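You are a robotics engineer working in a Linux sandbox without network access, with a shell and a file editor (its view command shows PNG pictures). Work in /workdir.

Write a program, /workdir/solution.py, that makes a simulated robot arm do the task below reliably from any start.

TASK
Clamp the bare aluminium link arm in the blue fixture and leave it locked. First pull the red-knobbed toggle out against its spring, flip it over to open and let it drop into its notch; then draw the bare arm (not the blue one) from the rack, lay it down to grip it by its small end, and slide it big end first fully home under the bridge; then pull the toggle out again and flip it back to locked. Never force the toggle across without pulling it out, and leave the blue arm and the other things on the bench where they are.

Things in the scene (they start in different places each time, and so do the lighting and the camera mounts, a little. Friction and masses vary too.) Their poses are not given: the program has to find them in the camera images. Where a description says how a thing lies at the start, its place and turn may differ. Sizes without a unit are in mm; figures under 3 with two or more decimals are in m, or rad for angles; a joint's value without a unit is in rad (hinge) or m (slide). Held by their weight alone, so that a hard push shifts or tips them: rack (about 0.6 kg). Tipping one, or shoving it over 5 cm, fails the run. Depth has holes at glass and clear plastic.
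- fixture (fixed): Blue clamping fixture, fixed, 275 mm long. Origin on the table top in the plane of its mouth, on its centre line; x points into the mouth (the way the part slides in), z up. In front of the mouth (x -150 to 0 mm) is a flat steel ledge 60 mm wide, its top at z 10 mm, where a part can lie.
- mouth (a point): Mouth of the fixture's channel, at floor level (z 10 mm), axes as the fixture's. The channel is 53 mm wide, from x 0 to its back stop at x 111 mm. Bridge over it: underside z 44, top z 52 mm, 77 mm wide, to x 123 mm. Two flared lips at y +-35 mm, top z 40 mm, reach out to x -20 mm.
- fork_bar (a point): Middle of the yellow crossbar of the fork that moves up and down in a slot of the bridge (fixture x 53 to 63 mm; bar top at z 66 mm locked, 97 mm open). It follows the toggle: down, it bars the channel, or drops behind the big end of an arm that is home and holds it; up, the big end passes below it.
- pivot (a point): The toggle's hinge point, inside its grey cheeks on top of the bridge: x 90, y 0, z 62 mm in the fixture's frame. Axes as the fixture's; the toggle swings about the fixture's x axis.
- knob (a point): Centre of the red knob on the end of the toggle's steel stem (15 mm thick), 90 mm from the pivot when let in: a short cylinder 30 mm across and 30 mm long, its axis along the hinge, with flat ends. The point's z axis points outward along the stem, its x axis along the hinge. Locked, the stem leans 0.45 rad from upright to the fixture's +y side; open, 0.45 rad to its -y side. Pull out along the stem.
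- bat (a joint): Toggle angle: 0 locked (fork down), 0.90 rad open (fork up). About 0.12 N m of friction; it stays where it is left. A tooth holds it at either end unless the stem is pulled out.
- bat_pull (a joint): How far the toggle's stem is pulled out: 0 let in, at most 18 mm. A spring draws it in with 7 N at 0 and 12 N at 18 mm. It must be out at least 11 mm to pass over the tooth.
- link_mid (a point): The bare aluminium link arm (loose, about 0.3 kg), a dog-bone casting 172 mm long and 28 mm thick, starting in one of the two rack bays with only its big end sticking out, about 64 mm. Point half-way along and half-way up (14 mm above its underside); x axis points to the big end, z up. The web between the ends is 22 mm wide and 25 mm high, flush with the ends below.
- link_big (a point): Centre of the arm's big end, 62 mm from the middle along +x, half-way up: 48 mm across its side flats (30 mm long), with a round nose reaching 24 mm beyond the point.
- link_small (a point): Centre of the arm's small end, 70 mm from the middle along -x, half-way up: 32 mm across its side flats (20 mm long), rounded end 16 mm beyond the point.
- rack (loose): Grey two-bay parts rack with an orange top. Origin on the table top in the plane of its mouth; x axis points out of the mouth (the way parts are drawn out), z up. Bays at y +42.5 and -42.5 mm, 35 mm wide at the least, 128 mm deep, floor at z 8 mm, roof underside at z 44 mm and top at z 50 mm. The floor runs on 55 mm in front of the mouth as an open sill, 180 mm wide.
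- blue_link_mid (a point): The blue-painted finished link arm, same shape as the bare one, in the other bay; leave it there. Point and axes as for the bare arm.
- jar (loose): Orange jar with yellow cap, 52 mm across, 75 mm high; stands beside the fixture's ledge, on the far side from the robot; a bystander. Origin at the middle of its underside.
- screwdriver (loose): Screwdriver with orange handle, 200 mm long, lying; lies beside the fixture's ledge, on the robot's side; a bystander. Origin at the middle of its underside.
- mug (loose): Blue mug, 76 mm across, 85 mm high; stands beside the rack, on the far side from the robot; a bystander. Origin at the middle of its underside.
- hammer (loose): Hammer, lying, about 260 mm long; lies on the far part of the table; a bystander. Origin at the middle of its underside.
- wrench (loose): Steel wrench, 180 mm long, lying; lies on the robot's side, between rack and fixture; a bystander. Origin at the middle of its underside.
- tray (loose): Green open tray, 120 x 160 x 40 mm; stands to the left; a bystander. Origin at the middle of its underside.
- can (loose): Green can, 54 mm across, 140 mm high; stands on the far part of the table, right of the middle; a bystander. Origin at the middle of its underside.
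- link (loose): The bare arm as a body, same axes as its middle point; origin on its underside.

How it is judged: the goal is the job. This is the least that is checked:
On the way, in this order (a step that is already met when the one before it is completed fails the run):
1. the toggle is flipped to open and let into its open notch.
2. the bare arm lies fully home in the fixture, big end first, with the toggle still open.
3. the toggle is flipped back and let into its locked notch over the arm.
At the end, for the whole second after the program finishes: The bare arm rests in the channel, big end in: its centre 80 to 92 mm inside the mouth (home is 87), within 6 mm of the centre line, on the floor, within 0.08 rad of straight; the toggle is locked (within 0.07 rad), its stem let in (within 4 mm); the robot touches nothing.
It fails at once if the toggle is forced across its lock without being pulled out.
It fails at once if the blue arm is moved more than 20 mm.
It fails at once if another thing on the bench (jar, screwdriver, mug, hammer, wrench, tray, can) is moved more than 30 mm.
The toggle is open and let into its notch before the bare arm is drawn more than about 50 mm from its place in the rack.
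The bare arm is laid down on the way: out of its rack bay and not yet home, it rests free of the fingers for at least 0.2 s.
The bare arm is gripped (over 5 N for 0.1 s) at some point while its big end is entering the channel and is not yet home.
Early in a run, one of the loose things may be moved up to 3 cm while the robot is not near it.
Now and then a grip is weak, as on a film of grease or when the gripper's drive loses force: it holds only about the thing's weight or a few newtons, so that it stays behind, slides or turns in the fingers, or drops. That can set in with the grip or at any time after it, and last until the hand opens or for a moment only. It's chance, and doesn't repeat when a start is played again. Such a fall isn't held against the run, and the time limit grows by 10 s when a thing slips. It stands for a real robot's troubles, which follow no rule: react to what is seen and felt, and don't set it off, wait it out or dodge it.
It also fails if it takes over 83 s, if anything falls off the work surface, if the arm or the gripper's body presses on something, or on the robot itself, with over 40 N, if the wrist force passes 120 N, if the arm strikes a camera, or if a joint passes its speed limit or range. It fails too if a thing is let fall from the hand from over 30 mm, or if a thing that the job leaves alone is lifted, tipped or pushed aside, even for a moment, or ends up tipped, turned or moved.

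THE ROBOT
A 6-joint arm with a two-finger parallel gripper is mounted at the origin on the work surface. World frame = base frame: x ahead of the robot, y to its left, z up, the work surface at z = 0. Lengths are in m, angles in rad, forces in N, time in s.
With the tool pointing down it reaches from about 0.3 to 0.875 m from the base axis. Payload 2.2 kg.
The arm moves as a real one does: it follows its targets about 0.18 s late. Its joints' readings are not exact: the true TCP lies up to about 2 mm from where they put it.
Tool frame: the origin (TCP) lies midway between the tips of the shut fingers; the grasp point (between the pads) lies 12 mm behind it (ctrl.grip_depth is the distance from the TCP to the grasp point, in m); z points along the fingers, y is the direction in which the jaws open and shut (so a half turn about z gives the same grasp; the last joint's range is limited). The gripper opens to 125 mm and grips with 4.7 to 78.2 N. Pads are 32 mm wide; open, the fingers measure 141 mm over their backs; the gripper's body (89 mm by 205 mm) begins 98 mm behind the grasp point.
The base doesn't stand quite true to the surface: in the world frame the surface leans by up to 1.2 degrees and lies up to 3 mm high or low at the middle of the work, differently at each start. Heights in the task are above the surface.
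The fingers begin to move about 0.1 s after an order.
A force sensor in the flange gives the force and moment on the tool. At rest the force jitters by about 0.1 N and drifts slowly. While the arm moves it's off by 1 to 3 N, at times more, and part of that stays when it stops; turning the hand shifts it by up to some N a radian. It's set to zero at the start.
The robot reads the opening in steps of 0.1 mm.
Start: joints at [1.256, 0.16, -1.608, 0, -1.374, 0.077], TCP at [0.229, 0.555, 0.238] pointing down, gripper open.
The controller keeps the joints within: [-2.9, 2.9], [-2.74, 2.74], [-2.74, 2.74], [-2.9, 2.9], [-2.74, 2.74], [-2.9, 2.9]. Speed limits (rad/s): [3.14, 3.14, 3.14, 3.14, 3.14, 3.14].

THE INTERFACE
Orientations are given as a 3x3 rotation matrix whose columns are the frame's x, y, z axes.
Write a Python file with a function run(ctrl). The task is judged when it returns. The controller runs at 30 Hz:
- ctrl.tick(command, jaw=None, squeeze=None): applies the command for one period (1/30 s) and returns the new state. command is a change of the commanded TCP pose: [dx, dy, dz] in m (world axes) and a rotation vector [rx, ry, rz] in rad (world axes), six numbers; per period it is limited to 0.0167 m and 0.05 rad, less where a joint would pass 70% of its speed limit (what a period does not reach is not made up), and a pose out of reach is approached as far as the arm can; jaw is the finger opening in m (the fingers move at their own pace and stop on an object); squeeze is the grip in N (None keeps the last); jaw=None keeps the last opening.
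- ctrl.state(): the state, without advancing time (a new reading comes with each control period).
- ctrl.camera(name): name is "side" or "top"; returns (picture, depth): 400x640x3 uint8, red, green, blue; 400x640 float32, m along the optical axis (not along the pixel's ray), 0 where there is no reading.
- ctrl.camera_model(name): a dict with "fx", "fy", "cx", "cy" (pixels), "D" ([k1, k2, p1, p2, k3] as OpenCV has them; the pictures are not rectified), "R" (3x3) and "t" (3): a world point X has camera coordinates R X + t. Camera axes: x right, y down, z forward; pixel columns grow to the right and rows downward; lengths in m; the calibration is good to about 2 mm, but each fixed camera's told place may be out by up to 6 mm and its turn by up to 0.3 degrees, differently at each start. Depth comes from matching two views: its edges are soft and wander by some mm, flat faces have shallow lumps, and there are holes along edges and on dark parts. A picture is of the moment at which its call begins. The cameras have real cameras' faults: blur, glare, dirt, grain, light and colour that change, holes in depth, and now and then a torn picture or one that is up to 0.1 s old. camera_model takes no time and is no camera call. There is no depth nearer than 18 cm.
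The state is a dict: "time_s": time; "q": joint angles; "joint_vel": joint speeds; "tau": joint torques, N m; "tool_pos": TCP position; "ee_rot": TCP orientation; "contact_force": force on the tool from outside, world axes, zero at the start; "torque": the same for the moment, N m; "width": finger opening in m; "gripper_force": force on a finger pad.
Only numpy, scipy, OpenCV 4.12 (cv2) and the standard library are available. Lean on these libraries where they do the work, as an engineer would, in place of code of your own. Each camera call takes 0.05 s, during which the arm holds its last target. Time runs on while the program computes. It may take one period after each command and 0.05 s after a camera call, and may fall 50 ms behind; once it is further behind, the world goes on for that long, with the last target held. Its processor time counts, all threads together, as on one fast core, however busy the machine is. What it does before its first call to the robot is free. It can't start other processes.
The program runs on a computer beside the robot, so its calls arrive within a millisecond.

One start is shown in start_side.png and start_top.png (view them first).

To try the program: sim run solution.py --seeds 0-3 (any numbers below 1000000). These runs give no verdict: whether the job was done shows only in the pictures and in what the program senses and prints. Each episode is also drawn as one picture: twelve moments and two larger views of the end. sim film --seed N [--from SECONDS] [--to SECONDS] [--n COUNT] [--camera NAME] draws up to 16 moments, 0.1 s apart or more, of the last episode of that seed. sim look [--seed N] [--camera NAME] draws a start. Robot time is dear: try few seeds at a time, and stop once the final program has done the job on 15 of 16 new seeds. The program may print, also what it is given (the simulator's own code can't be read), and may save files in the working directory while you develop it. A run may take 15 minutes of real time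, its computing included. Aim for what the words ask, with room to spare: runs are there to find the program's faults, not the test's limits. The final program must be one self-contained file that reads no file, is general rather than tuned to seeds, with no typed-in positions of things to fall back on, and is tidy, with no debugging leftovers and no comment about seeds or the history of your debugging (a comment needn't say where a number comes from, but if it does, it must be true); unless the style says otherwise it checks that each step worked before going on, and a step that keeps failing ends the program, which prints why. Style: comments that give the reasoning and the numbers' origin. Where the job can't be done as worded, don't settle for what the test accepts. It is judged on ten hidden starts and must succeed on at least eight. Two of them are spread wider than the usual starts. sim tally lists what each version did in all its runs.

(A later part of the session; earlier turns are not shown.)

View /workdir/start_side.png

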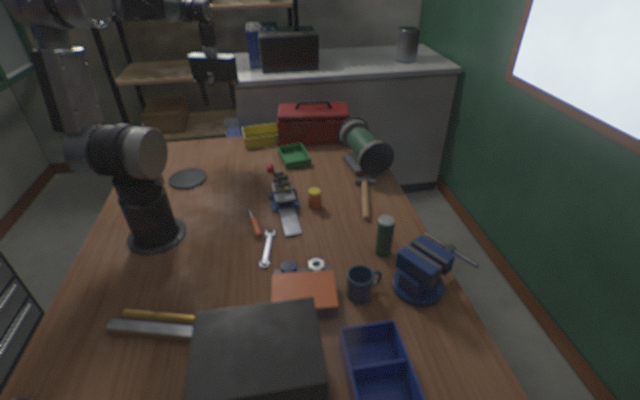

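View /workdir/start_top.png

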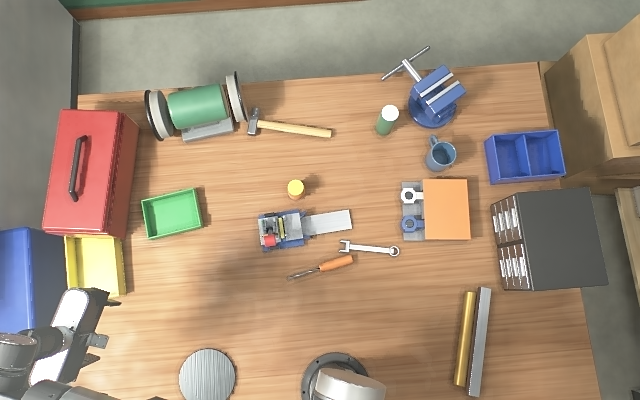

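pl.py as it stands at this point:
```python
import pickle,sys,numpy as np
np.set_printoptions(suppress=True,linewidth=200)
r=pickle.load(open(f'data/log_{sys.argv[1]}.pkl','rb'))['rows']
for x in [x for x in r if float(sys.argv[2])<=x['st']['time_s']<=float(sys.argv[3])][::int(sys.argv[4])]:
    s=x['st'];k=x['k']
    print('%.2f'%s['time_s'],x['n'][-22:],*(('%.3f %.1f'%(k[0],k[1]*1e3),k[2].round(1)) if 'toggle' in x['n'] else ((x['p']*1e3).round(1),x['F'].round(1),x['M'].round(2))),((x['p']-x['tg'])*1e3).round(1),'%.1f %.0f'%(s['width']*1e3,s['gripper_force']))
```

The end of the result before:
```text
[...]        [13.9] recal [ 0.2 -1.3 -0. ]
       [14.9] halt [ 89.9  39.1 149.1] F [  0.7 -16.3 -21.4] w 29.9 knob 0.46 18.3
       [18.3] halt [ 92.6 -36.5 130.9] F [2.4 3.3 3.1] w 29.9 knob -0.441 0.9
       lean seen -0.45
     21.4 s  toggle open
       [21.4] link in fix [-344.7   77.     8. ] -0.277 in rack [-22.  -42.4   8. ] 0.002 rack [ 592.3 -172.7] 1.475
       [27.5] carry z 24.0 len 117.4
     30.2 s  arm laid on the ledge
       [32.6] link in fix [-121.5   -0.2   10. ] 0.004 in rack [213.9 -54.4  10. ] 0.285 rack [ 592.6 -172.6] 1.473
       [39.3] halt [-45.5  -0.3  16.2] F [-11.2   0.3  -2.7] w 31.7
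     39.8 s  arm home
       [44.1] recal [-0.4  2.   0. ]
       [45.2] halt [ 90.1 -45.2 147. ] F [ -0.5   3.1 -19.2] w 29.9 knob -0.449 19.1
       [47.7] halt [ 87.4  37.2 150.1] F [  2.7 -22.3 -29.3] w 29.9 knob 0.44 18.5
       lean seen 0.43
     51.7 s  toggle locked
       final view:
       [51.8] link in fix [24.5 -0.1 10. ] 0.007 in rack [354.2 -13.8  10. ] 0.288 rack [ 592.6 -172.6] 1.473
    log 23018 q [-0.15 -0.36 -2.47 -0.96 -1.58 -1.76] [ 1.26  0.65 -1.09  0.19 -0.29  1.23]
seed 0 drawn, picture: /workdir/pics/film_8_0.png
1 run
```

View /workdir/pics/film_8_0.png

```bash
cd /workdir; python3 pl.py 23018 11.5 18.8 2; echo;  python3 pl.py 23018 44 49.5 2
```

```bash
cd /workdir; python3 pl.py 23018 23 30.2 3; echo;  python3 pl.py 23018 35 40 3
```

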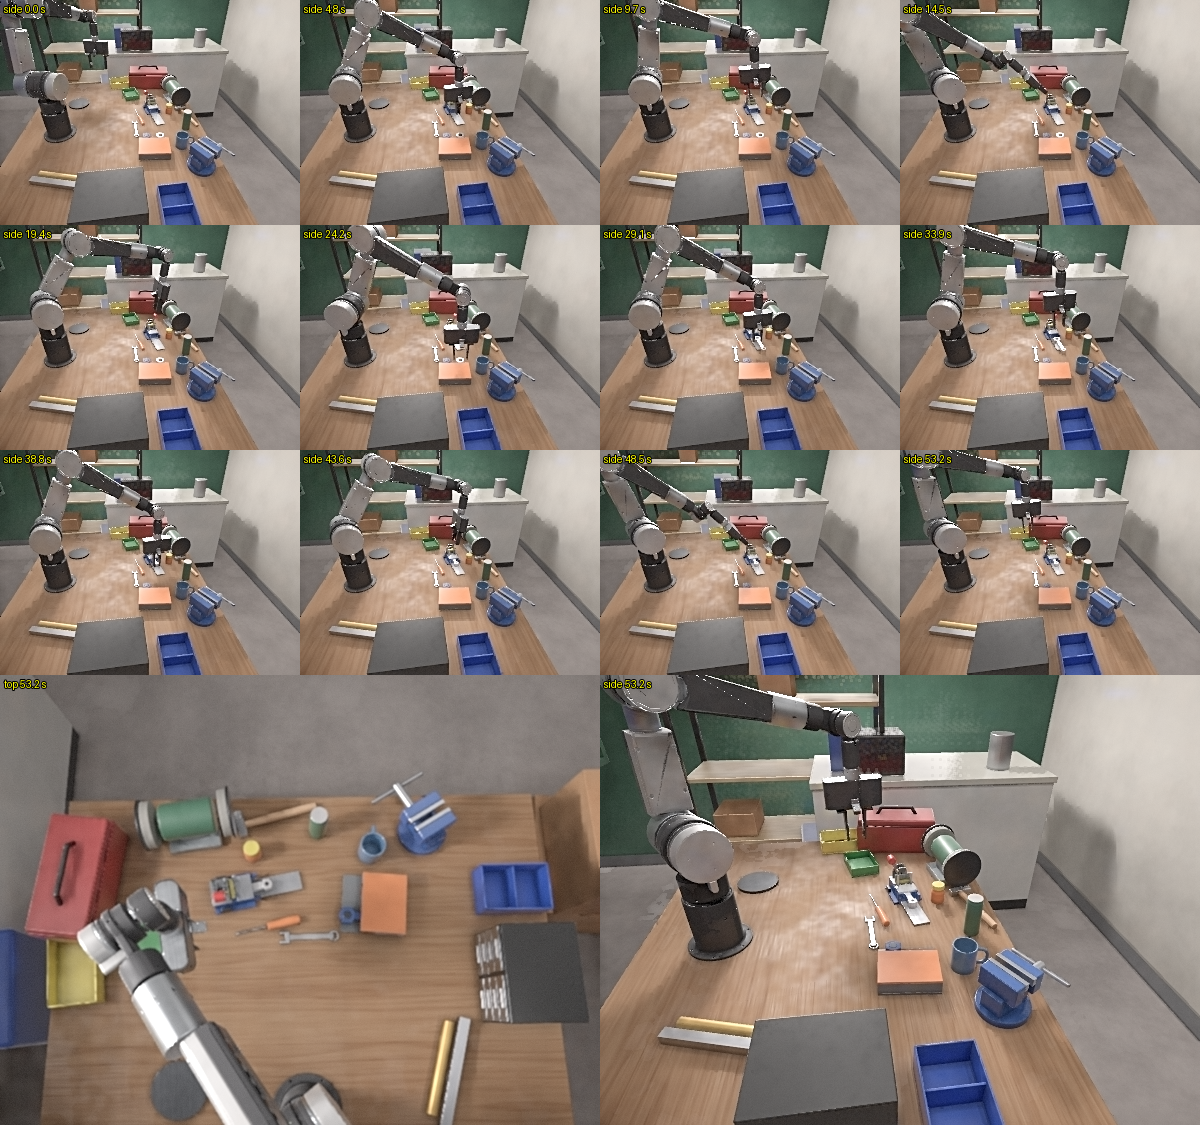

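```text
11.51 lip_toggle/settle/wait 0.517 42.0 [-3.1 -5.2 -0.4] [-12.8  -3.7   0.1] 73.9 0
11.57 lip_toggle/settle/wait 0.516 41.9 [-2.9 -5.5  0. ] [-12.4  -3.9  -0. ] 73.9 0
11.64 lip_toggle/settle/wait 0.516 41.7 [-2.8 -5.6  0.5] [-12.1  -4.   -0.1] 73.9 0
11.71 lip_toggle/settle/wait 0.517 41.6 [-3.1 -5.6  0.8] [-12.   -4.   -0.2] 73.9 0
11.78 lip_toggle/settle/wait 0.516 41.6 [-3.  -5.8  0.5] [-11.8  -4.   -0.2] 73.9 0
11.84 lip_toggle/settle/wait 0.516 41.6 [-2.9 -5.9  0.4] [-11.7  -4.   -0.3] 73.9 0
11.91 lip_toggle/settle/wait 0.517 41.6 [-3.1 -5.6  0.4] [-11.7  -4.   -0.3] 73.9 0
11.97 lip_toggle/settle/wait 0.517 41.5 [-2.8 -6.   0.4] [-11.6  -4.   -0.3] 73.9 0
12.04 lip_toggle/settle/wait 0.518 41.4 [-3.3 -5.7  0.1] [-11.7  -3.9  -0.5] 73.9 0
12.11 lip_toggle/settle/wait 0.519 41.4 [-3.  -5.7  0.2] [-11.7  -3.8  -0.7] 73.9 0
12.18 gle/settle/move/follow 0.519 41.4 [-3.  -5.8  0.2] [-0.2 -0.1  0. ] 73.9 0
12.24 gle/settle/move/follow 0.519 41.4 [-3.2 -5.7  0.4] [-2.2 -0.7 -0.1] 73.9 0
12.31 gle/settle/move/follow 0.517 41.5 [-3.1 -5.8  0.3] [-5.  -1.9 -0. ] 73.9 0
12.38 gle/settle/move/follow 0.519 41.5 [-3.2 -6.4  0.5] [-6.8 -2.7 -0.2] 73.9 0
12.44 gle/settle/move/follow 0.527 41.7 [-2.9 -5.2  0.1] [-7.6 -2.6 -0.7] 73.9 0
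12.51 lip_toggle/settle/wait 0.536 42.0 [-2.6 -5.7  1.1] [-6.  -1.8 -1. ] 73.9 0
12.57 lip_toggle/settle/wait 0.544 42.4 [-2.  -5.7  0.2] [-3.1 -0.7 -1.2] 73.9 0
12.64 lip_toggle/settle/wait 0.551 42.6 [-2.2 -5.5  0.3] [-1.   0.1 -1.4] 73.9 0
12.71 lip_toggle/move/follow 0.551 42.8 [-0.5  0.2  0.1] [ 0.1  0.2 -1.2] 73.9 0
12.78 lip_toggle/move/follow 0.549 43.1 [-0.9 -0.3  0.1] [0.6 0.9 0.2] 73.9 0
12.84 lip_toggle/move/follow 0.545 43.3 [-0.3 -0.3 -0.3] [0.6 4.  4.4] 73.9 0
12.91 lip_toggle/move/follow 0.539 42.9 [-1.2 -0.2  1.1] [1.  7.4 9.2] 73.9 0
12.97 lip_toggle/move/follow 0.537 39.4 [-0.6 -0.3  1. ] [ 1.6  9.7 11.2] 73.9 0
13.04 lip_toggle/move/follow 0.538 33.8 [-1.7 -0.4  0.4] [ 0.8 11.3 11. ] 73.9 0
13.11 lip_toggle/move/follow 0.530 27.8 [-1.  -0.8  0.1] [ 0.5 11.7 11.1] 73.9 0
13.18 lip_toggle/move/follow 0.519 21.6 [-0.9 -0.4  0.1] [ 0.4 11.9 11.1] 73.9 0
13.24 lip_toggle/move/follow 0.507 15.3 [-1.  -0.5  0.5] [ 0.3 11.1 10.1] 73.9 0
13.31 flip_toggle/grip 0.494 9.2 [-0.4  0.3 -0.5] [0.2 7.9 6.3] 73.9 0
13.38 flip_toggle/grip 0.487 3.8 [-0.8 -0.6 -0.6] [-0.2  4.8  1.8] 73.9 0
13.44 flip_toggle/grip 0.486 0.5 [-0.5 -0.1 -1. ] [-0.5  3.2 -1. ] 64.6 0
13.51 flip_toggle/grip 0.476 -0.4 [-0.3  0.5  0. ] [ 0.2  2.  -1.4] 48.5 0
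13.57 flip_toggle/grip 0.461 -0.1 [-0.1 -0.   0. ] [ 0.3  0.9 -0.5] 30.6 3
13.64 flip_toggle/grip 0.455 0.1 [-1.7  0.   4.3] [-0.9  0.4 -0.1] 30.0 15
13.71 flip_toggle/grip/wait 0.455 0.1 [-3.2  1.3  2.9] [-0.1  0.5 -0.2] 29.9 60
13.78 flip_toggle/grip/wait 0.455 0.1 [-3.3  2.9  5.5] [-0.2  0.4 -0.1] 29.9 60
13.84 flip_toggle/grip/wait 0.454 0.0 [-2.7  4.6  8.7] [-0.2  0.4 -0.1] 29.9 60
13.91 flip_toggle/grip/wait 0.454 0.0 [-2.5  5.3  9.4] [-0.2  0.4 -0.1] 29.9 60
13.97 ing_toggle/move/follow 0.454 0.0 [-2.3  5.6 10.1] [-0.2  0.3 -0.1] 29.9 60
14.04 ing_toggle/move/follow 0.454 0.0 [-2.2  5.8 10.3] [-0.2 -0.1 -1. ] 29.9 60
14.11 ing_toggle/move/follow 0.454 0.1 [-2.1  5.2  9.4] [-0.2 -1.3 -3.5] 29.9 60
14.18 ing_toggle/move/follow 0.457 0.2 [-1.9  0.2 -2.8] [-0.2 -2.3 -6.2] 29.9 60
14.24 ing_toggle/move/follow 0.457 1.7 [-1.  -2.1 -8.5] [-0.3 -2.9 -7.5] 29.9 60
14.31 ing_toggle/move/follow 0.457 4.3 [-0.4 -0.8 -9.1] [-0.2 -3.1 -7.9] 29.9 60
14.38 ing_toggle/move/follow 0.456 7.3 [ 0.3 -0.2 -9.6] [-0.2 -2.7 -7.1] 29.9 60
14.44 ing_toggle/move/follow 0.456 10.3 [ -0.1   0.2 -10.4] [-0.1 -1.5 -4.7] 29.9 60
14.51 ing_toggle/move/follow 0.456 12.6 [  0.4   1.1 -11.3] [-0.1 -0.9 -3.4] 29.9 60
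14.57 ing_toggle/move/follow 0.456 13.9 [  0.4   0.8 -11.4] [-0.  -0.7 -3.1] 29.9 60
14.64 ing_toggle/move/follow 0.457 14.9 [  0.1   0.5 -12. ] [-0.  -0.7 -3.1] 29.9 60
14.71 ing_toggle/move/follow 0.457 15.9 [  0.4   0.3 -12.9] [-0.  -0.7 -3.1] 29.9 60
14.78 ing_toggle/move/follow 0.457 16.9 [  0.5   0.2 -13. ] [-0.  -0.7 -3.1] 29.9 60
14.84 ing_toggle/move/follow 0.457 17.9 [  0.7  -0.6 -13.1] [ 0.  -0.7 -3.1] 29.9 60
14.91 ing_toggle/move/follow 0.460 18.3 [  0.7  -5.1 -26.4] [-0.   0.3 -0.1] 29.9 60
14.97 ing_toggle/move/follow 0.463 18.5 [  0.1 -11.2 -41.4] [-0.2  1.   0.3] 29.9 60
15.04 ing_toggle/move/follow 0.462 18.4 [  0.3 -10.3 -37. ] [-0.1  1.9  1.3] 29.9 60
15.11 le/swing_toggle/follow 0.459 18.2 [  0.   -4.5 -21.7] [-0.   1.9  1.7] 29.9 60
15.18 le/swing_toggle/follow 0.458 17.5 [ -0.   -0.5 -12.1] [0.1 1.6 1.1] 29.9 60
15.24 le/swing_toggle/follow 0.458 16.8 [ -0.6  -1.2 -12.1] [0.1 1.4 0.4] 29.9 60
15.31 le/swing_toggle/follow 0.459 16.4 [ -0.7  -2.  -12.3] [ 0.1  1.6 -0.1] 29.9 60
15.38 le/swing_toggle/follow 0.458 16.2 [ -1.   -1.3 -12. ] [ 0.1  2.2 -0.6] 29.9 60
15.44 le/swing_toggle/follow 0.456 16.0 [ -1.6  -1.2 -11.8] [ 0.1  3.2 -1.3] 29.9 60
15.51 le/swing_toggle/follow 0.450 15.8 [ -0.   -0.4 -11.9] [-0.   4.4 -1.9] 29.9 60
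15.57 le/swing_toggle/follow 0.438 15.6 [  1.3   0.5 -11.9] [-0.   5.8 -2.5] 29.9 60
15.64 le/swing_toggle/follow 0.421 15.5 [  2.7   0.8 -11.8] [ 0.   7.1 -3. ] 29.9 60
15.71 le/swing_toggle/follow 0.399 15.4 [  2.9   0.3 -12.7] [ 0.2  8.2 -3.2] 29.9 60
15.78 le/swing_toggle/follow 0.371 15.2 [  3.8   0.2 -11.7] [ 0.4  9.  -3.3] 29.9 60
15.84 le/swing_toggle/follow 0.340 15.1 [  4.6   1.4 -12.2] [ 0.6  9.5 -3.3] 29.9 60
15.91 le/swing_toggle/follow 0.307 14.9 [  4.8   0.8 -12.5] [ 0.9  9.8 -3.2] 29.9 60
15.97 le/swing_toggle/follow 0.272 14.7 [  4.8   0.3 -12.9] [ 1.1 10.  -3.1] 29.9 60
16.04 le/swing_toggle/follow 0.237 14.5 [  4.1   0.1 -12. ] [ 1.2 10.1 -2.9] 29.9 60
16.11 le/swing_toggle/follow 0.202 14.2 [  2.5  -1.2 -12.2] [ 1.4 10.2 -2.8] 29.9 60
16.18 le/swing_toggle/follow 0.166 14.0 [  2.6  -1.5 -12.4] [ 1.6 10.3 -2.6] 29.9 60
16.24 le/swing_toggle/follow 0.130 13.7 [  1.8  -1.4 -12.6] [ 1.7 10.4 -2.5] 29.9 60
16.31 le/swing_toggle/follow 0.094 13.5 [  1.3  -2.1 -12.8] [ 1.8 10.4 -2.4] 29.9 60
16.38 le/swing_toggle/follow 0.058 13.2 [  0.8  -2.1 -12.5] [ 1.9 10.5 -2.3] 29.9 60
16.44 le/swing_toggle/follow 0.021 12.9 [  0.8  -1.4 -12.5] [ 2.1 10.5 -2.3] 29.9 60
16.51 le/swing_toggle/follow -0.015 12.6 [  1.1  -1.7 -12.7] [ 2.1 10.5 -2.2] 29.9 60
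16.57 le/swing_toggle/follow -0.052 12.2 [  1.7  -2.4 -12.5] [ 2.2 10.6 -2.2] 29.9 60
16.64 le/swing_toggle/follow -0.088 11.9 [  1.   -2.2 -12.9] [ 2.3 10.6 -2.1] 29.9 60
16.71 le/swing_toggle/follow -0.125 11.5 [  1.6  -2.3 -12.2] [ 2.4 10.7 -2.1] 29.9 60
16.77 le/swing_toggle/follow -0.161 11.2 [  1.7  -2.4 -12.5] [ 2.5 10.8 -2. ] 29.9 60
16.84 le/swing_toggle/follow -0.198 10.9 [  1.2  -2.1 -12.2] [ 2.5 10.8 -2. ] 29.9 60
16.91 le/swing_toggle/follow -0.235 10.7 [  0.7  -2.3 -11. ] [ 2.6 10.7 -1.8] 29.9 60
16.98 le/swing_toggle/follow -0.271 10.8 [  0.3  -1.1 -10.7] [ 2.6 10.4 -1.5] 29.9 60
17.04 le/swing_toggle/follow -0.307 10.8 [ 0.5  0.  -9.4] [ 2.7  9.7 -1.5] 29.9 60
17.11 le/swing_toggle/follow -0.341 10.2 [ 0.3 -0.3 -9.5] [ 2.7  8.9 -2.3] 29.9 60
17.18 le/swing_toggle/follow -0.371 9.0 [  1.7  -0.8 -10.7] [ 2.7  8.1 -3.8] 29.9 60
17.24 le/swing_toggle/follow -0.397 7.9 [  1.3  -1.  -12.3] [ 2.7  7.3 -5.3] 29.9 60
17.31 le/swing_toggle/follow -0.416 7.5 [  1.   -0.8 -11.9] [ 2.7  6.3 -6.2] 29.9 60
17.38 le/swing_toggle/follow -0.429 7.4 [  1.2  -0.2 -12.4] [ 2.7  5.5 -6.7] 29.9 60
17.44 ggle/swing_toggle/wait -0.436 7.4 [  0.9  -0.7 -12.7] [ 2.7  4.9 -7. ] 29.9 60
17.51 ggle/swing_toggle/wait -0.440 7.5 [  0.9  -0.3 -13. ] [ 2.7  4.6 -7.1] 29.9 60
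17.57 ggle/swing_toggle/wait -0.441 7.9 [  0.5  -0.  -13. ] [ 2.8  4.4 -6.8] 29.9 60
17.64 ggle/swing_toggle/wait -0.441 8.2 [  0.9   0.1 -13.3] [ 2.8  4.3 -6.5] 29.9 60
17.71 ggle/swing_toggle/wait -0.441 8.4 [  0.5  -0.1 -13.4] [ 2.8  4.2 -6.3] 29.9 60
17.77 ing_toggle/move/follow -0.441 8.4 [  0.5   0.2 -13.5] [ 2.8  4.1 -6.1] 29.9 60
17.84 ing_toggle/move/follow -0.441 8.5 [  0.7  -0.2 -13.4] [ 2.8  3.4 -4.8] 29.9 60
17.91 ing_toggle/move/follow -0.441 8.5 [  0.7  -0.1 -13.4] [ 2.8  2.5 -2.8] 29.9 60
17.98 ing_toggle/move/follow -0.441 8.4 [  0.8   0.1 -12.7] [ 2.8  1.5 -0.8] 29.9 60
18.04 ing_toggle/move/follow -0.441 7.0 [  1.3   0.7 -11.5] [ 2.7  1.1 -0.1] 29.9 60
18.11 ing_toggle/move/follow -0.441 4.5 [  1.6   0.3 -11.1] [ 2.7  1.2 -0.3] 29.9 60
18.18 ing_toggle/move/follow -0.441 2.5 [  1.7   1.  -10.8] [ 2.6  1.2 -0.2] 29.9 60
18.24 ing_toggle/move/follow -0.442 0.9 [ 2.1  2.5 -5.6] [2.6 0.9 0.2] 29.9 60
18.31 ggle/swing_toggle/wait -0.441 0.9 [ 2.2  2.6 -5.6] [2.6 0.6 0.9] 29.9 60
18.38 flip_toggle/open -0.441 0.9 [2.4 4.3 1.4] [-0.  0. -0.] 29.9 60
18.44 flip_toggle/open -0.440 0.9 [2.6 4.5 2.3] [-0.   0.1  0. ] 29.9 60
18.51 flip_toggle/open -0.459 1.0 [-1.  -0.1  0.7] [-0.9 -1.6 -0.6] 39.2 0
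18.57 flip_toggle/open -0.462 -0.6 [-0.3 -2.4 -2.8] [-1.3 -1.1 -2.2] 50.8 0
18.64 lip_toggle/move/follow -0.462 -1.1 [-0.4 -2.7 -3.3] [-0.8 -0.8 -2.6] 53.9 0
18.71 lip_toggle/move/follow -0.456 -0.4 [-0.2 -2.2 -3. ] [-0.4 -0.5 -2.8] 54.7 0
18.77 lip_toggle/move/follow -0.454 -0.1 [-0.7 -2.5 -2.6] [-0.6  0.5 -8.3] 55.0 0

44.01 flip_toggle/grip/wait -0.451 0.9 [1.5 1.2 1.3] [ 0.1 -0.5  0.8] 29.9 60
44.08 flip_toggle/grip/wait -0.451 0.9 [0.9 0.9 1.2] [ 0.1 -0.5  0.8] 29.9 60
44.14 flip_toggle/grip/wait -0.451 0.9 [0.9 1.  1.4] [ 0.1 -0.5  0.8] 29.9 60
44.21 ing_toggle/move/follow -0.451 0.9 [1.2 1.2 2.2] [ 0.2 -0.4  0.6] 29.9 60
44.27 ing_toggle/move/follow -0.451 0.9 [1.  1.7 2.4] [ 0.1  0.5 -1.2] 29.9 60
44.34 ing_toggle/move/follow -0.451 0.9 [1.3 1.8 3.1] [ 0.1  1.8 -4. ] 29.9 60
44.41 ing_toggle/move/follow -0.451 0.9 [1.  1.3 1.1] [ 0.1  3.1 -6.6] 29.9 60
44.48 ing_toggle/move/follow -0.451 1.0 [ 1.  -1.  -5.1] [ 0.1  4.4 -9.3] 29.9 60
44.54 ing_toggle/move/follow -0.452 1.7 [ 0.8 -3.  -9. ] [  0.1   5.3 -11.2] 29.9 60
44.61 ing_toggle/move/follow -0.452 5.0 [ 0.1 -3.2 -9.7] [ 0.1  4.3 -9.1] 29.9 60
44.67 ing_toggle/move/follow -0.451 9.1 [-1.3 -3.2 -9.6] [ 0.2  2.7 -5.8] 29.9 60
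44.74 ing_toggle/move/follow -0.451 11.7 [ -1.   -3.7 -10.6] [ 0.3  2.  -4.3] 29.9 60
44.81 ing_toggle/move/follow -0.451 12.9 [ -0.9  -3.8 -12.2] [ 0.2  1.9 -4.1] 29.9 60
44.88 ing_toggle/move/follow -0.451 14.0 [ -0.3  -4.3 -12.4] [ 0.2  1.9 -3.9] 29.9 60
44.94 ing_toggle/move/follow -0.450 15.3 [ -0.3  -4.7 -12.3] [ 0.2  1.7 -3.6] 29.9 60
45.01 ing_toggle/move/follow -0.450 16.6 [ -0.3  -5.  -12.9] [ 0.2  1.6 -3.3] 29.9 60
45.08 ing_toggle/move/follow -0.450 17.8 [ -0.4  -4.7 -12.7] [ 0.1  1.5 -3. ] 29.9 60
45.14 ing_toggle/move/follow -0.450 18.9 [ -0.5  -4.4 -13.4] [ 0.1  1.4 -2.9] 29.9 60
45.21 gle/move/follow/g/halt -0.449 19.1 [ -0.7  -4.7 -17.2] [ 0.1  1.8 -3.6] 29.9 60
45.27 ing_toggle/move/follow -0.450 19.1 [ -0.4  -5.9 -19.5] [-0.  -0.1  0.1] 29.9 60
45.34 ing_toggle/move/follow -0.450 19.1 [ -0.   -5.8 -20. ] [ 0.  -0.5  1.1] 29.9 60
45.41 ing_toggle/move/follow -0.450 19.1 [ -0.1  -5.9 -19.5] [ 0.1 -1.   2.2] 29.9 60
45.48 le/swing_toggle/follow -0.450 19.1 [  0.3  -4.6 -15.7] [ 0.1 -1.   2.2] 29.9 60
45.54 le/swing_toggle/follow -0.449 19.0 [  0.3  -3.4 -13.6] [ 0.1 -1.   2.2] 29.9 60
45.61 le/swing_toggle/follow -0.449 18.7 [  0.1  -3.6 -13.2] [ 0.  -1.1  1.7] 29.9 60
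45.67 le/swing_toggle/follow -0.449 18.0 [  0.8  -3.5 -13.1] [ 0.  -1.3  0.8] 29.9 60
45.74 le/swing_toggle/follow -0.447 17.3 [  1.1  -3.4 -12.3] [-0.  -1.8 -0.2] 29.9 60
45.81 le/swing_toggle/follow -0.443 16.8 [  1.5  -3.4 -12.2] [-0.1 -2.8 -1.2] 29.9 60
45.88 le/swing_toggle/follow -0.434 16.4 [  2.   -3.1 -11.9] [-0.2 -3.9 -2.1] 29.9 60
45.94 le/swing_toggle/follow -0.419 16.4 [  1.5  -3.2 -12.2] [-0.2 -5.2 -2.7] 29.9 60
46.01 le/swing_toggle/follow -0.398 16.5 [  1.8  -3.9 -13. ] [-0.2 -6.4 -2.9] 29.9 60
46.08 le/swing_toggle/follow -0.372 16.8 [  1.5  -4.  -12.5] [-0.2 -7.4 -2.7] 29.9 60
46.14 le/swing_toggle/follow -0.341 17.4 [  1.3  -3.2 -12.5] [-0.2 -8.2 -2.1] 29.9 60
46.21 le/swing_toggle/follow -0.308 18.0 [  1.7  -3.6 -12. ] [-0.2 -8.6 -1.3] 29.9 60
46.27 le/swing_toggle/follow -0.273 18.5 [  1.1  -3.6 -11.8] [-0.2 -8.9 -0.5] 29.9 60
46.34 le/swing_toggle/follow -0.236 18.9 [  0.7  -4.5 -13.9] [-0.3 -8.9  0.2] 29.9 60
46.41 le/swing_toggle/follow -0.201 18.8 [  1.9  -4.2 -14.4] [-0.3 -8.9  0.4] 29.9 60
46.48 le/swing_toggle/follow -0.164 18.8 [  2.5  -5.7 -15.3] [-0.4 -8.9  0.7] 29.9 60
46.54 le/swing_toggle/follow -0.128 18.7 [  2.5  -5.6 -16.3] [-0.5 -8.8  1. ] 29.9 60
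46.61 le/swing_toggle/follow -0.092 18.7 [  2.4  -5.3 -15.8] [-0.5 -8.8  1.3] 29.9 60
46.67 le/swing_toggle/follow -0.056 18.7 [  1.5  -6.  -17.1] [-0.6 -8.7  1.6] 29.9 60
46.74 le/swing_toggle/follow -0.020 18.7 [  3.1  -5.2 -18. ] [-0.7 -8.6  1.9] 29.9 60
46.81 le/swing_toggle/follow 0.017 18.6 [  2.8  -4.8 -18.3] [-0.8 -8.5  2.2] 29.9 60
46.88 le/swing_toggle/follow 0.053 18.6 [  3.2  -5.6 -19.4] [-0.9 -8.4  2.4] 29.9 60
46.94 le/swing_toggle/follow 0.089 18.6 [  3.9  -6.2 -20.6] [-1.  -8.3  2.7] 29.9 60
47.01 le/swing_toggle/follow 0.125 18.5 [  4.   -6.4 -22.5] [-1.2 -8.2  3. ] 29.9 60
47.08 le/swing_toggle/follow 0.161 18.5 [  3.3  -5.7 -23.2] [-1.3 -8.1  3.2] 29.9 60
47.14 le/swing_toggle/follow 0.196 18.5 [  4.1  -5.5 -22.9] [-1.5 -8.   3.5] 29.9 60
47.21 le/swing_toggle/follow 0.232 18.5 [  4.9  -5.5 -24.5] [-1.7 -7.9  3.8] 29.9 60
47.27 le/swing_toggle/follow 0.267 18.5 [  6.   -5.  -27.1] [-1.9 -7.6  4. ] 29.9 60
47.34 le/swing_toggle/follow 0.302 18.4 [  7.5  -4.5 -26.5] [-2.1 -7.1  4.1] 29.9 60
47.41 le/swing_toggle/follow 0.335 18.4 [  8.   -3.5 -26.9] [-2.3 -6.2  4. ] 29.9 60
47.48 le/swing_toggle/follow 0.365 18.4 [  8.1  -3.4 -27.4] [-2.4 -5.   3.8] 29.9 60
47.54 le/swing_toggle/follow 0.391 18.5 [  6.7  -2.9 -29. ] [-2.5 -3.7  3.4] 29.9 60
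47.61 le/swing_toggle/follow 0.412 18.5 [  5.5  -4.3 -31.6] [-2.6 -2.3  2.9] 29.9 60
47.67 le/swing_toggle/follow 0.428 18.5 [  4.   -6.  -34.3] [-2.6 -1.1  2.5] 29.9 60
47.74 ing_toggle/move/follow 0.440 18.5 [  2.7  -7.7 -36. ] [ 0.   0.5 -0.2] 29.9 60
47.81 ing_toggle/move/follow 0.448 18.6 [  2.1  -9.1 -37.3] [0.  1.6 0.1] 29.9 60
47.88 ing_toggle/move/follow 0.449 18.7 [  1.9 -12.2 -44.6] [-0.4  2.5  2. ] 29.9 60
47.94 ing_toggle/move/follow 0.448 18.6 [  3.1 -11.2 -44.4] [-0.8  3.3  4. ] 29.9 60
48.01 ing_toggle/move/follow 0.444 18.4 [  3.7  -3.3 -26.4] [-1.1  3.7  6. ] 29.9 60
48.08 ing_toggle/move/follow 0.440 17.8 [ 4.4  4.6 -7.9] [-1.4  3.9  7.6] 29.9 60
48.14 ing_toggle/move/follow 0.440 15.8 [ 3.4  5.1 -8.4] [-1.7  3.9  7.8] 29.9 60
48.21 ing_toggle/move/follow 0.440 13.2 [ 2.3  5.2 -7.6] [-1.9  3.6  7.4] 29.9 60
48.27 ing_toggle/move/follow 0.439 10.4 [ 1.   5.2 -6.4] [-2.2  3.2  6.9] 29.9 60
48.34 ing_toggle/move/follow 0.439 7.6 [ 0.2  5.2 -5.5] [-2.4  2.6  5.7] 29.9 60
48.41 ggle/swing_toggle/wait 0.438 5.0 [-0.2  4.3 -5.1] [-2.4  1.5  3.6] 29.9 60
48.48 ggle/swing_toggle/wait 0.438 3.1 [-1.   3.7 -4.8] [-2.3  0.7  1.9] 29.9 60
48.54 ggle/swing_toggle/wait 0.438 2.1 [-2.3  3.8 -3.9] [-2.3  0.3  1. ] 29.9 60
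48.61 flip_toggle/open 0.438 1.7 [-3.1  3.9 -3.5] [-2.3  0.1  0.6] 29.9 60
48.67 flip_toggle/open 0.438 1.5 [-4.   3.8 -3.6] [-2.3  0.   0.4] 33.0 1
48.74 flip_toggle/open 0.395 3.7 [-1.8  1.4  2.3] [ 2.2 -2.8  4.1] 46.5 0
48.81 flip_toggle/open 0.356 5.8 [ 1.1 -1.8  4.8] [ 4.5 -5.5  7.5] 52.9 0
48.88 lip_toggle/move/follow 0.375 4.6 [-0.2  0.2  3.9] [ 3.3 -4.4  5.5] 54.5 0
48.94 lip_toggle/move/follow 0.379 4.4 [0.1 0.1 3.6] [ 2.7 -6.1  3. ] 54.9 0
49.01 lip_toggle/move/follow 0.388 4.2 [ 0.3 -1.7  4. ] [  2.2 -11.5  -4.4] 55.0 0
49.08 lip_toggle/move/follow 0.429 4.6 [-0.9 -2.1  2.8] [ -0.1 -16.8 -15.9] 55.0 0
49.14 lip_toggle/move/follow 0.469 9.8 [-1.4 -1.   1.5] [ -1.4 -19.  -21.9] 55.0 0
49.21 lip_toggle/move/follow 0.485 20.1 [0.8 0.2 3.3] [ -1.3 -16.7 -17.9] 55.0 0
49.27 ide/travel/move/follow 0.488 31.5 [ 1.5 -0.5  4.5] [ -0.  -11.8  -8.7] 55.0 0
49.34 ide/travel/move/follow 0.490 40.0 [ 1.1 -1.4  5.5] [ 1.1 -7.7 -2.2] 55.0 0
49.41 ide/travel/move/follow 0.498 44.1 [ 0.7 -1.5  5.2] [ 1.4 -4.8 -3.6] 55.0 0
49.48 ide/travel/move/follow 0.514 45.4 [-0.2 -0.9  3.9] [  0.4  -2.2 -11.1] 55.0 0
```

```text
23.02 ink/travel/move/follow [-241.7   68.9  189.8] [ 2.3 -5.7  4.1] [-0.9   0.25 -0.08] [40.6  8.3 -0.3] 72.0 0
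23.12 ink/travel/move/follow [-267.7   64.5  187.8] [-0.2 -4.   2.4] [-0.95  0.15 -0.08] [17.4  4.4 -2.2] 72.0 0
23.23 ink/travel/move/follow [-280.1   62.9  186.9] [ 0.7 -4.3  3.7] [-0.94  0.13 -0.07] [ 5.   2.8 -0.3] 72.0 0
23.32 ink/travel/move/follow [-282.9   61.1  187.9] [ 1.8 -3.6  2.2] [-0.89  0.24 -0.07] [ 2.2  1.  17.1] 72.0 0
23.43 ink/travel/move/follow [-284.1   57.8  183.2] [ 2.4 -3.8  0.6] [-0.85  0.31 -0.08] [ 1.  -2.3 42.3] 72.0 0
23.52 ink/travel/move/follow [-284.8   56.6  163.1] [ 2.5 -3.4  0.2] [-0.92  0.31 -0.08] [ 0.3 -3.4 55. ] 72.0 0
23.62 ink/travel/move/follow [-284.4   58.3  132.3] [ 2.8 -1.9  2.4] [-0.86  0.31 -0.07] [ 0.7 -1.7 56.1] 72.0 0
23.73 ink/travel/move/follow [-284.6   59.   100.4] [ 1.2 -6.   3.5] [-0.86  0.31 -0.08] [ 0.5 -1.1 46.1] 72.0 0
23.82 ink/travel/move/follow [-284.3   60.9   71.6] [ 3.  -3.2  3.7] [-0.88  0.31 -0.08] [ 0.8  0.8 23.4] 72.0 0
23.93 /take_link/settle/wait [-283.9   62.5   54.3] [ 2.2 -3.8  5.3] [-0.84  0.31 -0.08] [1.2 2.4 6.3] 72.0 0
24.02 /take_link/settle/wait [-284.7   60.5   50.4] [ 2.  -3.5  4. ] [-0.84  0.32 -0.08] [0.4 0.4 2.4] 72.0 0
24.12 /take_link/settle/wait [-285.4   58.6   50.7] [ 1.9 -3.5  3.3] [-0.89  0.31 -0.08] [-0.3 -1.4  2.7] 72.0 0
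24.23 /take_link/move/follow [-285.4   58.7   50.2] [-0.2 -0.1 -0.3] [ 0.02 -0.    0.  ] [-0.3 -1.4  2.5] 72.0 0
24.32 /take_link/move/follow [-285.3   59.    49.4] [-0.2  0.2 -0.2] [ 0.03 -0.    0.  ] [-0.2 -1.1  7. ] 72.0 0
24.43 /take_link/move/follow [-285.4   58.7   46.9] [-0.1 -0.5 -1.2] [ 0.03 -0.    0.  ] [-0.3 -1.4 11.2] 72.0 0
24.52 /take_link/move/follow [-285.3   59.4   40.7] [-0.6 -0.7 -0.6] [0.02 0.   0.  ] [-0.2 -0.6 11.8] 72.0 0
24.62 /take_link/move/follow [-285.1   60.2   33.5] [ 0.2 -0.2 -1.5] [0.04 0.01 0.  ] [-0.   0.2 11.3] 72.0 0
24.73 /take_link/move/follow [-285.3   60.2   26.8] [ 0.5 -0.8 -0.6] [0.04 0.01 0.  ] [-0.1  0.2 11.4] 72.0 0
24.82 n_ledge/take_link/wait [-285.1   60.1   20.2] [-0.4 -1.  -0.2] [0.03 0.01 0.  ] [-0.  -0.   8.2] 72.0 0
24.93 n_ledge/take_link/grip [-284.9   60.6   14.4] [0.2 0.1 0.5] [0.02 0.01 0.  ] [0.2 0.6 2.4] 72.0 0
25.02 n_ledge/take_link/grip [-284.9   60.6   12.4] [-0.2 -0.6  0.2] [0.05 0.   0.01] [0.2 0.5 0.4] 68.9 0
25.12 n_ledge/take_link/grip [-285.2   59.8   12.6] [-0.1  0.1 -0.3] [ 0.02 -0.    0.  ] [-0.1 -0.3  0.6] 48.0 14
25.23 ge/take_link/grip/wait [-285.2   59.7   12.6] [-0.1  0.  -0.4] [-0.    0.02  0.01] [-0.1 -0.4  0.6] 47.7 70
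25.32 ge/take_link/grip/wait [-285.2   59.7   12.6] [ 0.  -0.1 -0.7] [ 0.03  0.03 -0.01] [-0.1 -0.4  0.6] 47.7 70
25.43 ge/take_link/grip/wait [-285.2   59.7   12.6] [ 0.  -0.1 -0.6] [ 0.05  0.03 -0.02] [-0.1 -0.4  0.6] 47.7 70
25.52 e/draw_out/move/follow [-285.2   59.7   12.6] [ 0.3 -0.4 -1.5] [ 0.07  0.05 -0.01] [-0.1 -0.4  0.4] 47.7 70
25.62 e/draw_out/move/follow [-285.2   59.7   12.6] [ 0.3 -0.5 -2.1] [ 0.1   0.06 -0.01] [-0.1 -0.4 -1.4] 47.7 70
25.73 _ledge/draw_out/follow [-285.2   59.7   12.6] [ 0.3 -0.4 -2.1] [ 0.1   0.07 -0.02] [-0.1 -0.4 -1.9] 47.7 70
25.82 _ledge/draw_out/follow [-285.1   59.9   12.6] [-0.1  0.4  1.2] [-0.01  0.01 -0.02] [-1.8  0.4 -2.1] 47.7 70
25.93 _ledge/draw_out/follow [-284.2   60.6   12.9] [-0.5 -0.3  2.8] [-0.03 -0.03 -0.02] [-6.7  2.7 -2.2] 47.7 70
26.02 _ledge/draw_out/follow [-280.8   59.8   13.4] [-1.2 -0.6  3.1] [ 0.03  0.06 -0.  ] [-10.7   4.   -2.3] 47.7 70
26.12 _ledge/draw_out/follow [-274.6   57.6   14.5] [-1.3 -0.5  3.1] [ 0.04  0.12 -0.  ] [-12.1   4.   -2. ] 47.7 70
26.23 _ledge/draw_out/follow [-267.3   55.    15.8] [-1.1 -0.2  4.5] [ 0.02  0.14 -0.  ] [-12.3   3.6  -1.7] 47.7 70
26.32 _ledge/draw_out/follow [-259.9   52.8   16.8] [-0.3 -0.3  3.7] [ 0.02  0.14 -0.  ] [-12.4   3.5  -1.8] 47.7 70
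26.43 _ledge/draw_out/follow [-252.5   50.7   17.9] [-1.5  0.2  3.3] [ 0.03  0.13 -0.01] [-12.4   3.5  -2.2] 47.7 70
26.52 _ledge/draw_out/follow [-245.1   48.8   19. ] [-0.2  0.1  3. ] [ 0.02  0.11 -0.  ] [-12.4   3.7  -3. ] 47.7 70
26.62 _ledge/draw_out/follow [-237.5   47.5   20.1] [-0.3 -0.3  3.2] [ 0.02  0.09 -0.  ] [-12.2   4.5  -4.2] 47.7 70
26.73 _ledge/draw_out/follow [-230.2   45.8   21.7] [ 0.7 -0.1  3.5] [-0.04  0.05 -0.04] [-12.2   4.9  -4.7] 47.7 70
26.82 _ledge/draw_out/follow [-223.1   43.3   24.3] [-1.2 -0.9  3.7] [ 0.01  0.   -0.01] [-12.4   4.5  -5.2] 47.7 70
26.93 _ledge/draw_out/follow [-215.5   40.8   27.1] [ 0.1 -1.   3.7] [ 0.02 -0.01 -0.01] [-12.    4.1  -5.1] 47.7 70
27.02 _ledge/draw_out/follow [-208.3   38.2   30.4] [-0.7 -0.9  2.6] [ 0.05 -0.03 -0.  ] [-12.3   3.6  -1.8] 47.7 70
27.12 _ledge/draw_out/follow [-203.1   35.9   32.1] [-1.8  0.8  2.8] [ 0.   -0.13 -0.  ] [-14.6   3.5  -0.1] 47.7 70
27.23 _ledge/draw_out/follow [-194.6   33.8   32.4] [-1.  -1.   2.5] [ 0.04 -0.17 -0.  ] [-13.7   3.5   0.2] 47.7 70
27.32 _ledge/draw_out/follow [-186.6   31.2   33. ] [-0.6  0.4  3.6] [ 0.03 -0.11 -0.  ] [-13.    3.1   0.8] 47.7 70
27.43 _ledge/draw_out/follow [-178.8   29.    33.2] [-0.4 -0.6  3.4] [ 0.02 -0.12 -0.01] [-9.6  2.1  1. ] 47.7 70
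27.52 y_on_ledge/move/follow [-172.3   27.4   32.9] [ 0.5 -0.3  2.5] [ 0.02 -0.06 -0.  ] [-3.9  0.7  0.7] 47.7 70
27.62 y_on_ledge/move/follow [-169.1   26.8   32.5] [ 0.2 -0.4  3. ] [ 0.05 -0.04 -0.  ] [-1.   0.2  1.5] 47.7 70
27.73 y_on_ledge/move/follow [-170.5   26.9   31.9] [-1.2 -0.2  3.2] [ 0.05 -0.08 -0.01] [-3.   0.5  3.4] 47.7 70
27.82 nk/lay_on_ledge/follow [-170.    26.9   30.5] [-1.3 -0.2  2.8] [ 0.02 -0.25  0.  ] [-2.5  0.5  2.5] 47.7 70
27.93 nk/lay_on_ledge/follow [-165.1   25.7   29.7] [ 1.7 -0.2  3.3] [ 0.04  0.21 -0.  ] [ 1.6 -0.5  1.7] 47.7 70
28.02 nk/lay_on_ledge/follow [-165.8   25.7   29.2] [-0.3 -0.3  3.6] [ 0.04  0.24 -0.  ] [-2.6  0.5  1.2] 47.7 70
28.12 nk/lay_on_ledge/follow [-165.5   25.5   28.8] [-0.8  0.2  3.3] [0.03 0.1  0.  ] [-9.6  2.4  0.8] 47.7 70
28.23 nk/lay_on_ledge/follow [-161.3   24.9   28.2] [-1.4 -0.   3.6] [0.02 0.07 0.  ] [-15.5   4.5   0.2] 47.7 70
28.32 nk/lay_on_ledge/follow [-153.    23.6   27.2] [-0.7 -1.5  3.7] [0.04 0.08 0.  ] [-17.9   6.2  -0.8] 47.7 70
28.43 nk/lay_on_ledge/follow [-142.6   20.4   27.1] [-0.3 -0.9  3.4] [0.08 0.14 0.  ] [-18.2   5.8  -0.9] 47.7 70
28.52 nk/lay_on_ledge/follow [-131.9   16.2   27.8] [-1.1 -1.3  4. ] [ 0.03  0.18 -0.  ] [-18.2   4.4  -0.2] 47.7 70
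28.62 nk/lay_on_ledge/follow [-121.    13.3   28. ] [-0.9 -1.1  4.4] [ 0.02  0.18 -0.  ] [-18.2   4.3   0. ] 47.7 70
28.73 nk/lay_on_ledge/follow [-110.3   10.8   27.9] [-0.5 -0.8  3.1] [ 0.06  0.19 -0.  ] [-18.2   4.5  -0.1] 47.7 70
28.82 nk/lay_on_ledge/follow [-99.7   8.   28. ] [-0.7 -1.6  3.3] [ 0.06  0.18 -0.  ] [-18.4   4.3  -0. ] 47.7 70
28.93 nk/lay_on_ledge/follow [-89.    5.4  28. ] [-0.8 -1.5  3.1] [ 0.06  0.17 -0.  ] [-17.9   3.8   0. ] 47.7 70
29.02 nk/lay_on_ledge/follow [-78.4   3.   28. ] [ 0.2 -0.6  2.9] [ 0.06  0.19 -0.  ] [-15.    2.7   0. ] 47.7 70
29.12 nk/lay_on_ledge/follow [-69.1   1.2  28.1] [ 0.2 -0.7  2.9] [ 0.05  0.24 -0.01] [-9.3  1.2  0. ] 47.7 70
29.23 nk/lay_on_ledge/follow [-62.8   0.3  28.1] [-0.5 -0.9  3.2] [ 0.05  0.27 -0.  ] [-3.8  0.3  0.1] 47.7 70
29.32 y_on_ledge/move/follow [-60.2   0.1  28.1] [ 0.1 -1.6  3.6] [ 0.06  0.26 -0.  ] [-1.2  0.1  0.9] 47.7 70
29.43 y_on_ledge/move/follow [-59.8   0.   28. ] [-0.3 -1.5  3.5] [ 0.07  0.2  -0.  ] [-0.8  0.   4.6] 47.7 70
29.52 y_on_ledge/move/follow [-59.7   0.2  26.3] [ 0.2 -1.9  3. ] [ 0.09  0.18 -0.  ] [-0.7  0.2  6.8] 47.7 70
29.62 y_on_ledge/move/follow [-59.6  -0.9  23.1] [ 0.3 -2.   3.7] [0.1  0.19 0.  ] [-0.6 -0.9  7.6] 47.7 70
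29.73 link/lay_on_ledge/wait [-59.5  -1.4  19.4] [-0.3 -1.   3.8] [ 0.04  0.18 -0.01] [-0.5 -1.4  5.9] 47.7 70
29.82 link/lay_on_ledge/wait [-59.4  -0.1  15.4] [ 0.9 -1.6  3.5] [0.06 0.2  0.  ] [-0.4 -0.1  1.9] 47.7 70
29.93 link/lay_on_ledge/wait [-59.3  -0.3  14.4] [ 0.3 -1.6  3.1] [0.12 0.2  0.01] [-0.3 -0.3  0.9] 47.7 70
30.02 link/lay_on_ledge/open [-59.2  -0.5  14.2] [ 0.4 -1.4  2.9] [ 0.04  0.17 -0.01] [-0.2 -0.5  0.7] 47.7 70
30.12 link/lay_on_ledge/open [-59.3  -0.6  14.3] [-0.3 -1.5  1. ] [ 0.11  0.08 -0.  ] [-0.3 -0.6  0.8] 57.0 0

35.01 /take_link/settle/wait [-191.5   -0.9   52.5] [-0.3 -1.5  0.3] [0.08 0.01 0.  ] [ 0.  -0.4  2.5] 56.0 0
35.11 /take_link/settle/wait [-191.7   -1.9   52.5] [ 0.1 -1.3 -0.3] [ 0.04  0.01 -0.  ] [-0.1 -1.4  2.5] 56.0 0
35.21 /take_link/move/follow [-191.7   -1.7   52. ] [-0.2 -0.1  0. ] [0.02 0.   0.  ] [-0.1 -1.2  3.4] 56.0 0
35.31 /take_link/move/follow [-191.7   -1.6   51. ] [-0.1 -0.7 -0.7] [0.04 0.01 0.  ] [-0.1 -1.1  8.9] 56.0 0
35.41 /take_link/move/follow [-191.8   -1.8   47.2] [-0.   0.4 -1.4] [ 0.02 -0.    0.  ] [-0.2 -1.3 11.8] 56.0 0
35.51 /take_link/move/follow [-191.7   -0.8   40.3] [-0.3 -1.3 -0.4] [ 0.02 -0.01 -0.  ] [-0.1 -0.3 11.6] 56.0 0
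35.61 /take_link/move/follow [-191.7   -0.3   33.2] [-0.7 -0.1 -0.5] [ 0.03 -0.01  0.  ] [-0.2  0.2 11.3] 56.0 0
35.71 /take_link/move/follow [-191.9   -0.4   26.6] [-0.2  0.4 -0.3] [ 0.02 -0.   -0.  ] [-0.3  0.1 11.1] 56.0 0
35.81 de_home/take_link/wait [-191.7   -0.4   20. ] [0.  0.2 0.4] [ 0.02 -0.01  0.  ] [-0.1  0.1  6. ] 56.0 0
35.91 de_home/take_link/grip [-191.4    0.3   15.2] [ 0.4 -0.5  0.6] [0.03 0.   0.  ] [0.2 0.8 1.2] 56.0 0
36.01 de_home/take_link/grip [-191.5   -0.3   14.4] [-0.3 -0.3 -0.3] [ 0.04 -0.   -0.  ] [0.1 0.2 0.4] 46.7 0
36.11 de_home/take_link/grip [-191.5   -1.    14.6] [-0.1  0.4 -0.8] [-0.02 -0.01  0.03] [ 0.  -0.5  0.6] 32.0 15
36.21 me/take_link/grip/wait [-191.5   -0.9   14.6] [ 0.1  0.  -0.8] [-0.02 -0.01  0.04] [ 0.  -0.4  0.6] 31.7 70
36.31 me/take_link/grip/wait [-191.5   -0.9   14.6] [-0.   0.2 -1.2] [0. 0. 0.] [ 0.  -0.4  0.6] 31.7 70
36.41 me/take_link/grip/wait [-191.5   -0.9   14.6] [-0.   0.3 -1.2] [-0.    0.    0.01] [ 0.  -0.4  0.6] 31.7 70
36.51 slide_home/move/follow [-191.5   -0.9   14.6] [ 0.1  0.2 -1.9] [0.02 0.02 0.01] [ 0.  -0.6  0.1] 31.7 70
36.61 slide_home/move/follow [-191.5   -0.9   14.5] [ 0.3 -0.2 -1.9] [0.04 0.04 0.01] [ 0.  -0.9 -1. ] 31.7 70
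36.71 slide_home/move/follow [-191.6   -0.8   14.6] [-0.1  0.3 -2.4] [ 0.02  0.04 -0.  ] [-2.9 -0.8 -0.9] 31.7 70
36.81 slide_home/move/follow [-191.1   -0.3   14.6] [-1.   0.2 -0.9] [-0.05 -0.12  0.02] [-10.1  -0.3  -0.9] 31.7 70
36.91 slide_home/move/follow [-186.3    0.5   14.6] [-2.  -0.6  0.1] [-0.04 -0.28  0.01] [-13.2   0.5  -0.9] 31.7 70
37.01 slide_home/move/follow [-178.2    1.    14.6] [-0.4  0.3  1.3] [-0.05 -0.17  0.01] [-13.    1.   -0.9] 31.7 70
37.11 slide_home/move/follow [-170.1    1.    14.7] [-1.4 -0.4  2. ] [-0.01 -0.16 -0.  ] [-12.8   1.   -0.8] 31.7 70
37.21 slide_home/move/follow [-162.3    0.6   15. ] [-0.7 -0.5  2.6] [ 0.   -0.23 -0.01] [-12.9   0.6  -0.5] 31.7 70
37.31 slide_home/move/follow [-154.5    0.5   15.1] [-0.7 -0.6  3.2] [ 0.02 -0.29 -0.01] [-13.    0.5  -0.4] 31.7 70
37.41 slide_home/move/follow [-146.8    0.3   15.2] [-0.2  0.5  2.9] [ 0.02 -0.32 -0.  ] [-13.2   0.3  -0.3] 31.7 70
37.51 slide_home/move/follow [-139.     0.2   15.4] [-0.7 -0.4  4.4] [ 0.02 -0.33 -0.  ] [-13.3   0.2  -0.1] 31.7 70
37.61 slide_home/move/follow [-131.2    0.    15.5] [-1.1 -0.2  4.1] [ 0.02 -0.33 -0.01] [-13.4   0.    0. ] 31.7 70
37.71 slide_home/move/follow [-123.4   -0.1   15.6] [-0.6 -0.7  3.6] [ 0.03 -0.33 -0.  ] [-13.5  -0.1   0.1] 31.7 70
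37.81 slide_home/move/follow [-115.5   -0.1   15.6] [-0.5 -0.5  3.5] [ 0.03 -0.33  0.  ] [-13.5  -0.1   0.1] 31.7 70
37.91 slide_home/move/follow [-107.6   -0.1   15.6] [-0.2 -0.4  3.1] [ 0.02 -0.33 -0.  ] [-13.5  -0.1   0.1] 31.7 70
38.01 slide_home/move/follow [-99.7  -0.1  15.6] [-0.6  0.2  3.1] [ 0.02 -0.33 -0.  ] [-13.5  -0.1   0.1] 31.7 70
38.11 slide_home/move/follow [-91.8  -0.1  15.6] [ 0.1 -0.4  3.1] [ 0.03 -0.33 -0.  ] [-13.5  -0.1   0.1] 31.7 70
38.21 slide_home/move/follow [-83.9  -0.1  15.6] [-0.1 -0.7  3.1] [ 0.02 -0.33 -0.  ] [-13.5  -0.1   0.1] 31.7 70
38.31 slide_home/move/follow [-76.   -0.1  15.6] [-0.3 -0.3  3.6] [ 0.02 -0.33 -0.  ] [-13.4  -0.1   0.1] 31.7 70
38.41 slide_home/move/follow [-68.1  -0.1  15.6] [-0.9 -0.4  3. ] [ 0.02 -0.32 -0.  ] [-13.2  -0.1   0.1] 31.7 70
38.51 slide_home/move/follow [-60.3  -0.1  15.6] [-0.4  0.   3.3] [ 0.02 -0.33 -0.01] [-8.3 -0.1  0.1] 31.7 70
38.61 slide_home/move/follow [-54.1  -0.2  15.7] [ 0.7 -0.2  3.5] [ 0.02 -0.24 -0.  ] [-3.3 -0.2  0.2] 31.7 70
38.71 slide_home/move/follow [-52.1  -0.1  15.7] [ 0.4 -0.3  4.1] [ 0.03 -0.26 -0.  ] [-3.1 -0.1  0.2] 31.7 70
38.81 slide_home/move/follow [-50.7  -0.1  15.6] [-0.1 -0.   3.7] [ 0.02 -0.33 -0.  ] [-3.5 -0.1  0.1] 31.7 70
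38.91 slide_home/move/follow [-48.9  -0.1  15.6] [-0.2 -0.4  3.7] [ 0.03 -0.34 -0.  ] [-3.5 -0.1  0.1] 31.7 70
39.01 slide_home/move/follow [-47.1  -0.1  15.6] [0.1 0.4 4. ] [ 0.02 -0.33 -0.  ] [-3.5 -0.1  0.1] 31.7 70
39.11 slide_home/move/follow [-45.5  -0.1  15.7] [-1.1 -0.1  3.7] [ 0.02 -0.45  0.01] [-3.7 -0.1  0.2] 31.7 70
39.21 slide_home/move/follow [-45.5  -0.2  15.9] [-4.6 -0.4  3.3] [ 0.02 -1.21  0.01] [-5.5 -0.2  0.4] 31.7 70
39.31 slide_home/move/follow [-45.4  -0.2  16. ] [-8.9 -0.5  3.1] [ 0.03 -2.18  0.  ] [-7.2 -0.2  0.5] 31.7 70
39.41 slide_home/move/follow [-45.4  -0.3  16.3] [-12.   -0.4   2.6] [ 0.05 -2.95 -0.01] [-0.  -0.   0.2] 31.7 70
39.51 slide_home/move/follow [-45.5  -0.5  16.4] [-9.3 -0.4  2.4] [ 0.06 -2.81 -0.02] [-0.1 -0.2  1.9] 31.7 70
39.61 d_link/slide_home/open [-45.5  -0.5  16.3] [-6.1 -0.4  2.9] [ 0.08 -1.88 -0.03] [-0.1 -0.3  2.3] 31.7 70
39.71 d_link/slide_home/open [-44.4  -1.1  16.1] [-1.1 -0.3  1.7] [ 0.11 -1.06 -0.04] [ 1.  -0.8  2.1] 41.1 0
39.81 gle/travel/move/follow -3.076 -57.9 [ 0.7  0.  -0.5] [ 1.9 -1.9  2.5] 50.7 0
39.91 gle/travel/move/follow -3.103 -56.9 [-0.1 -0.3  0.2] [ 1.3 -1.  -1.4] 55.0 0
```

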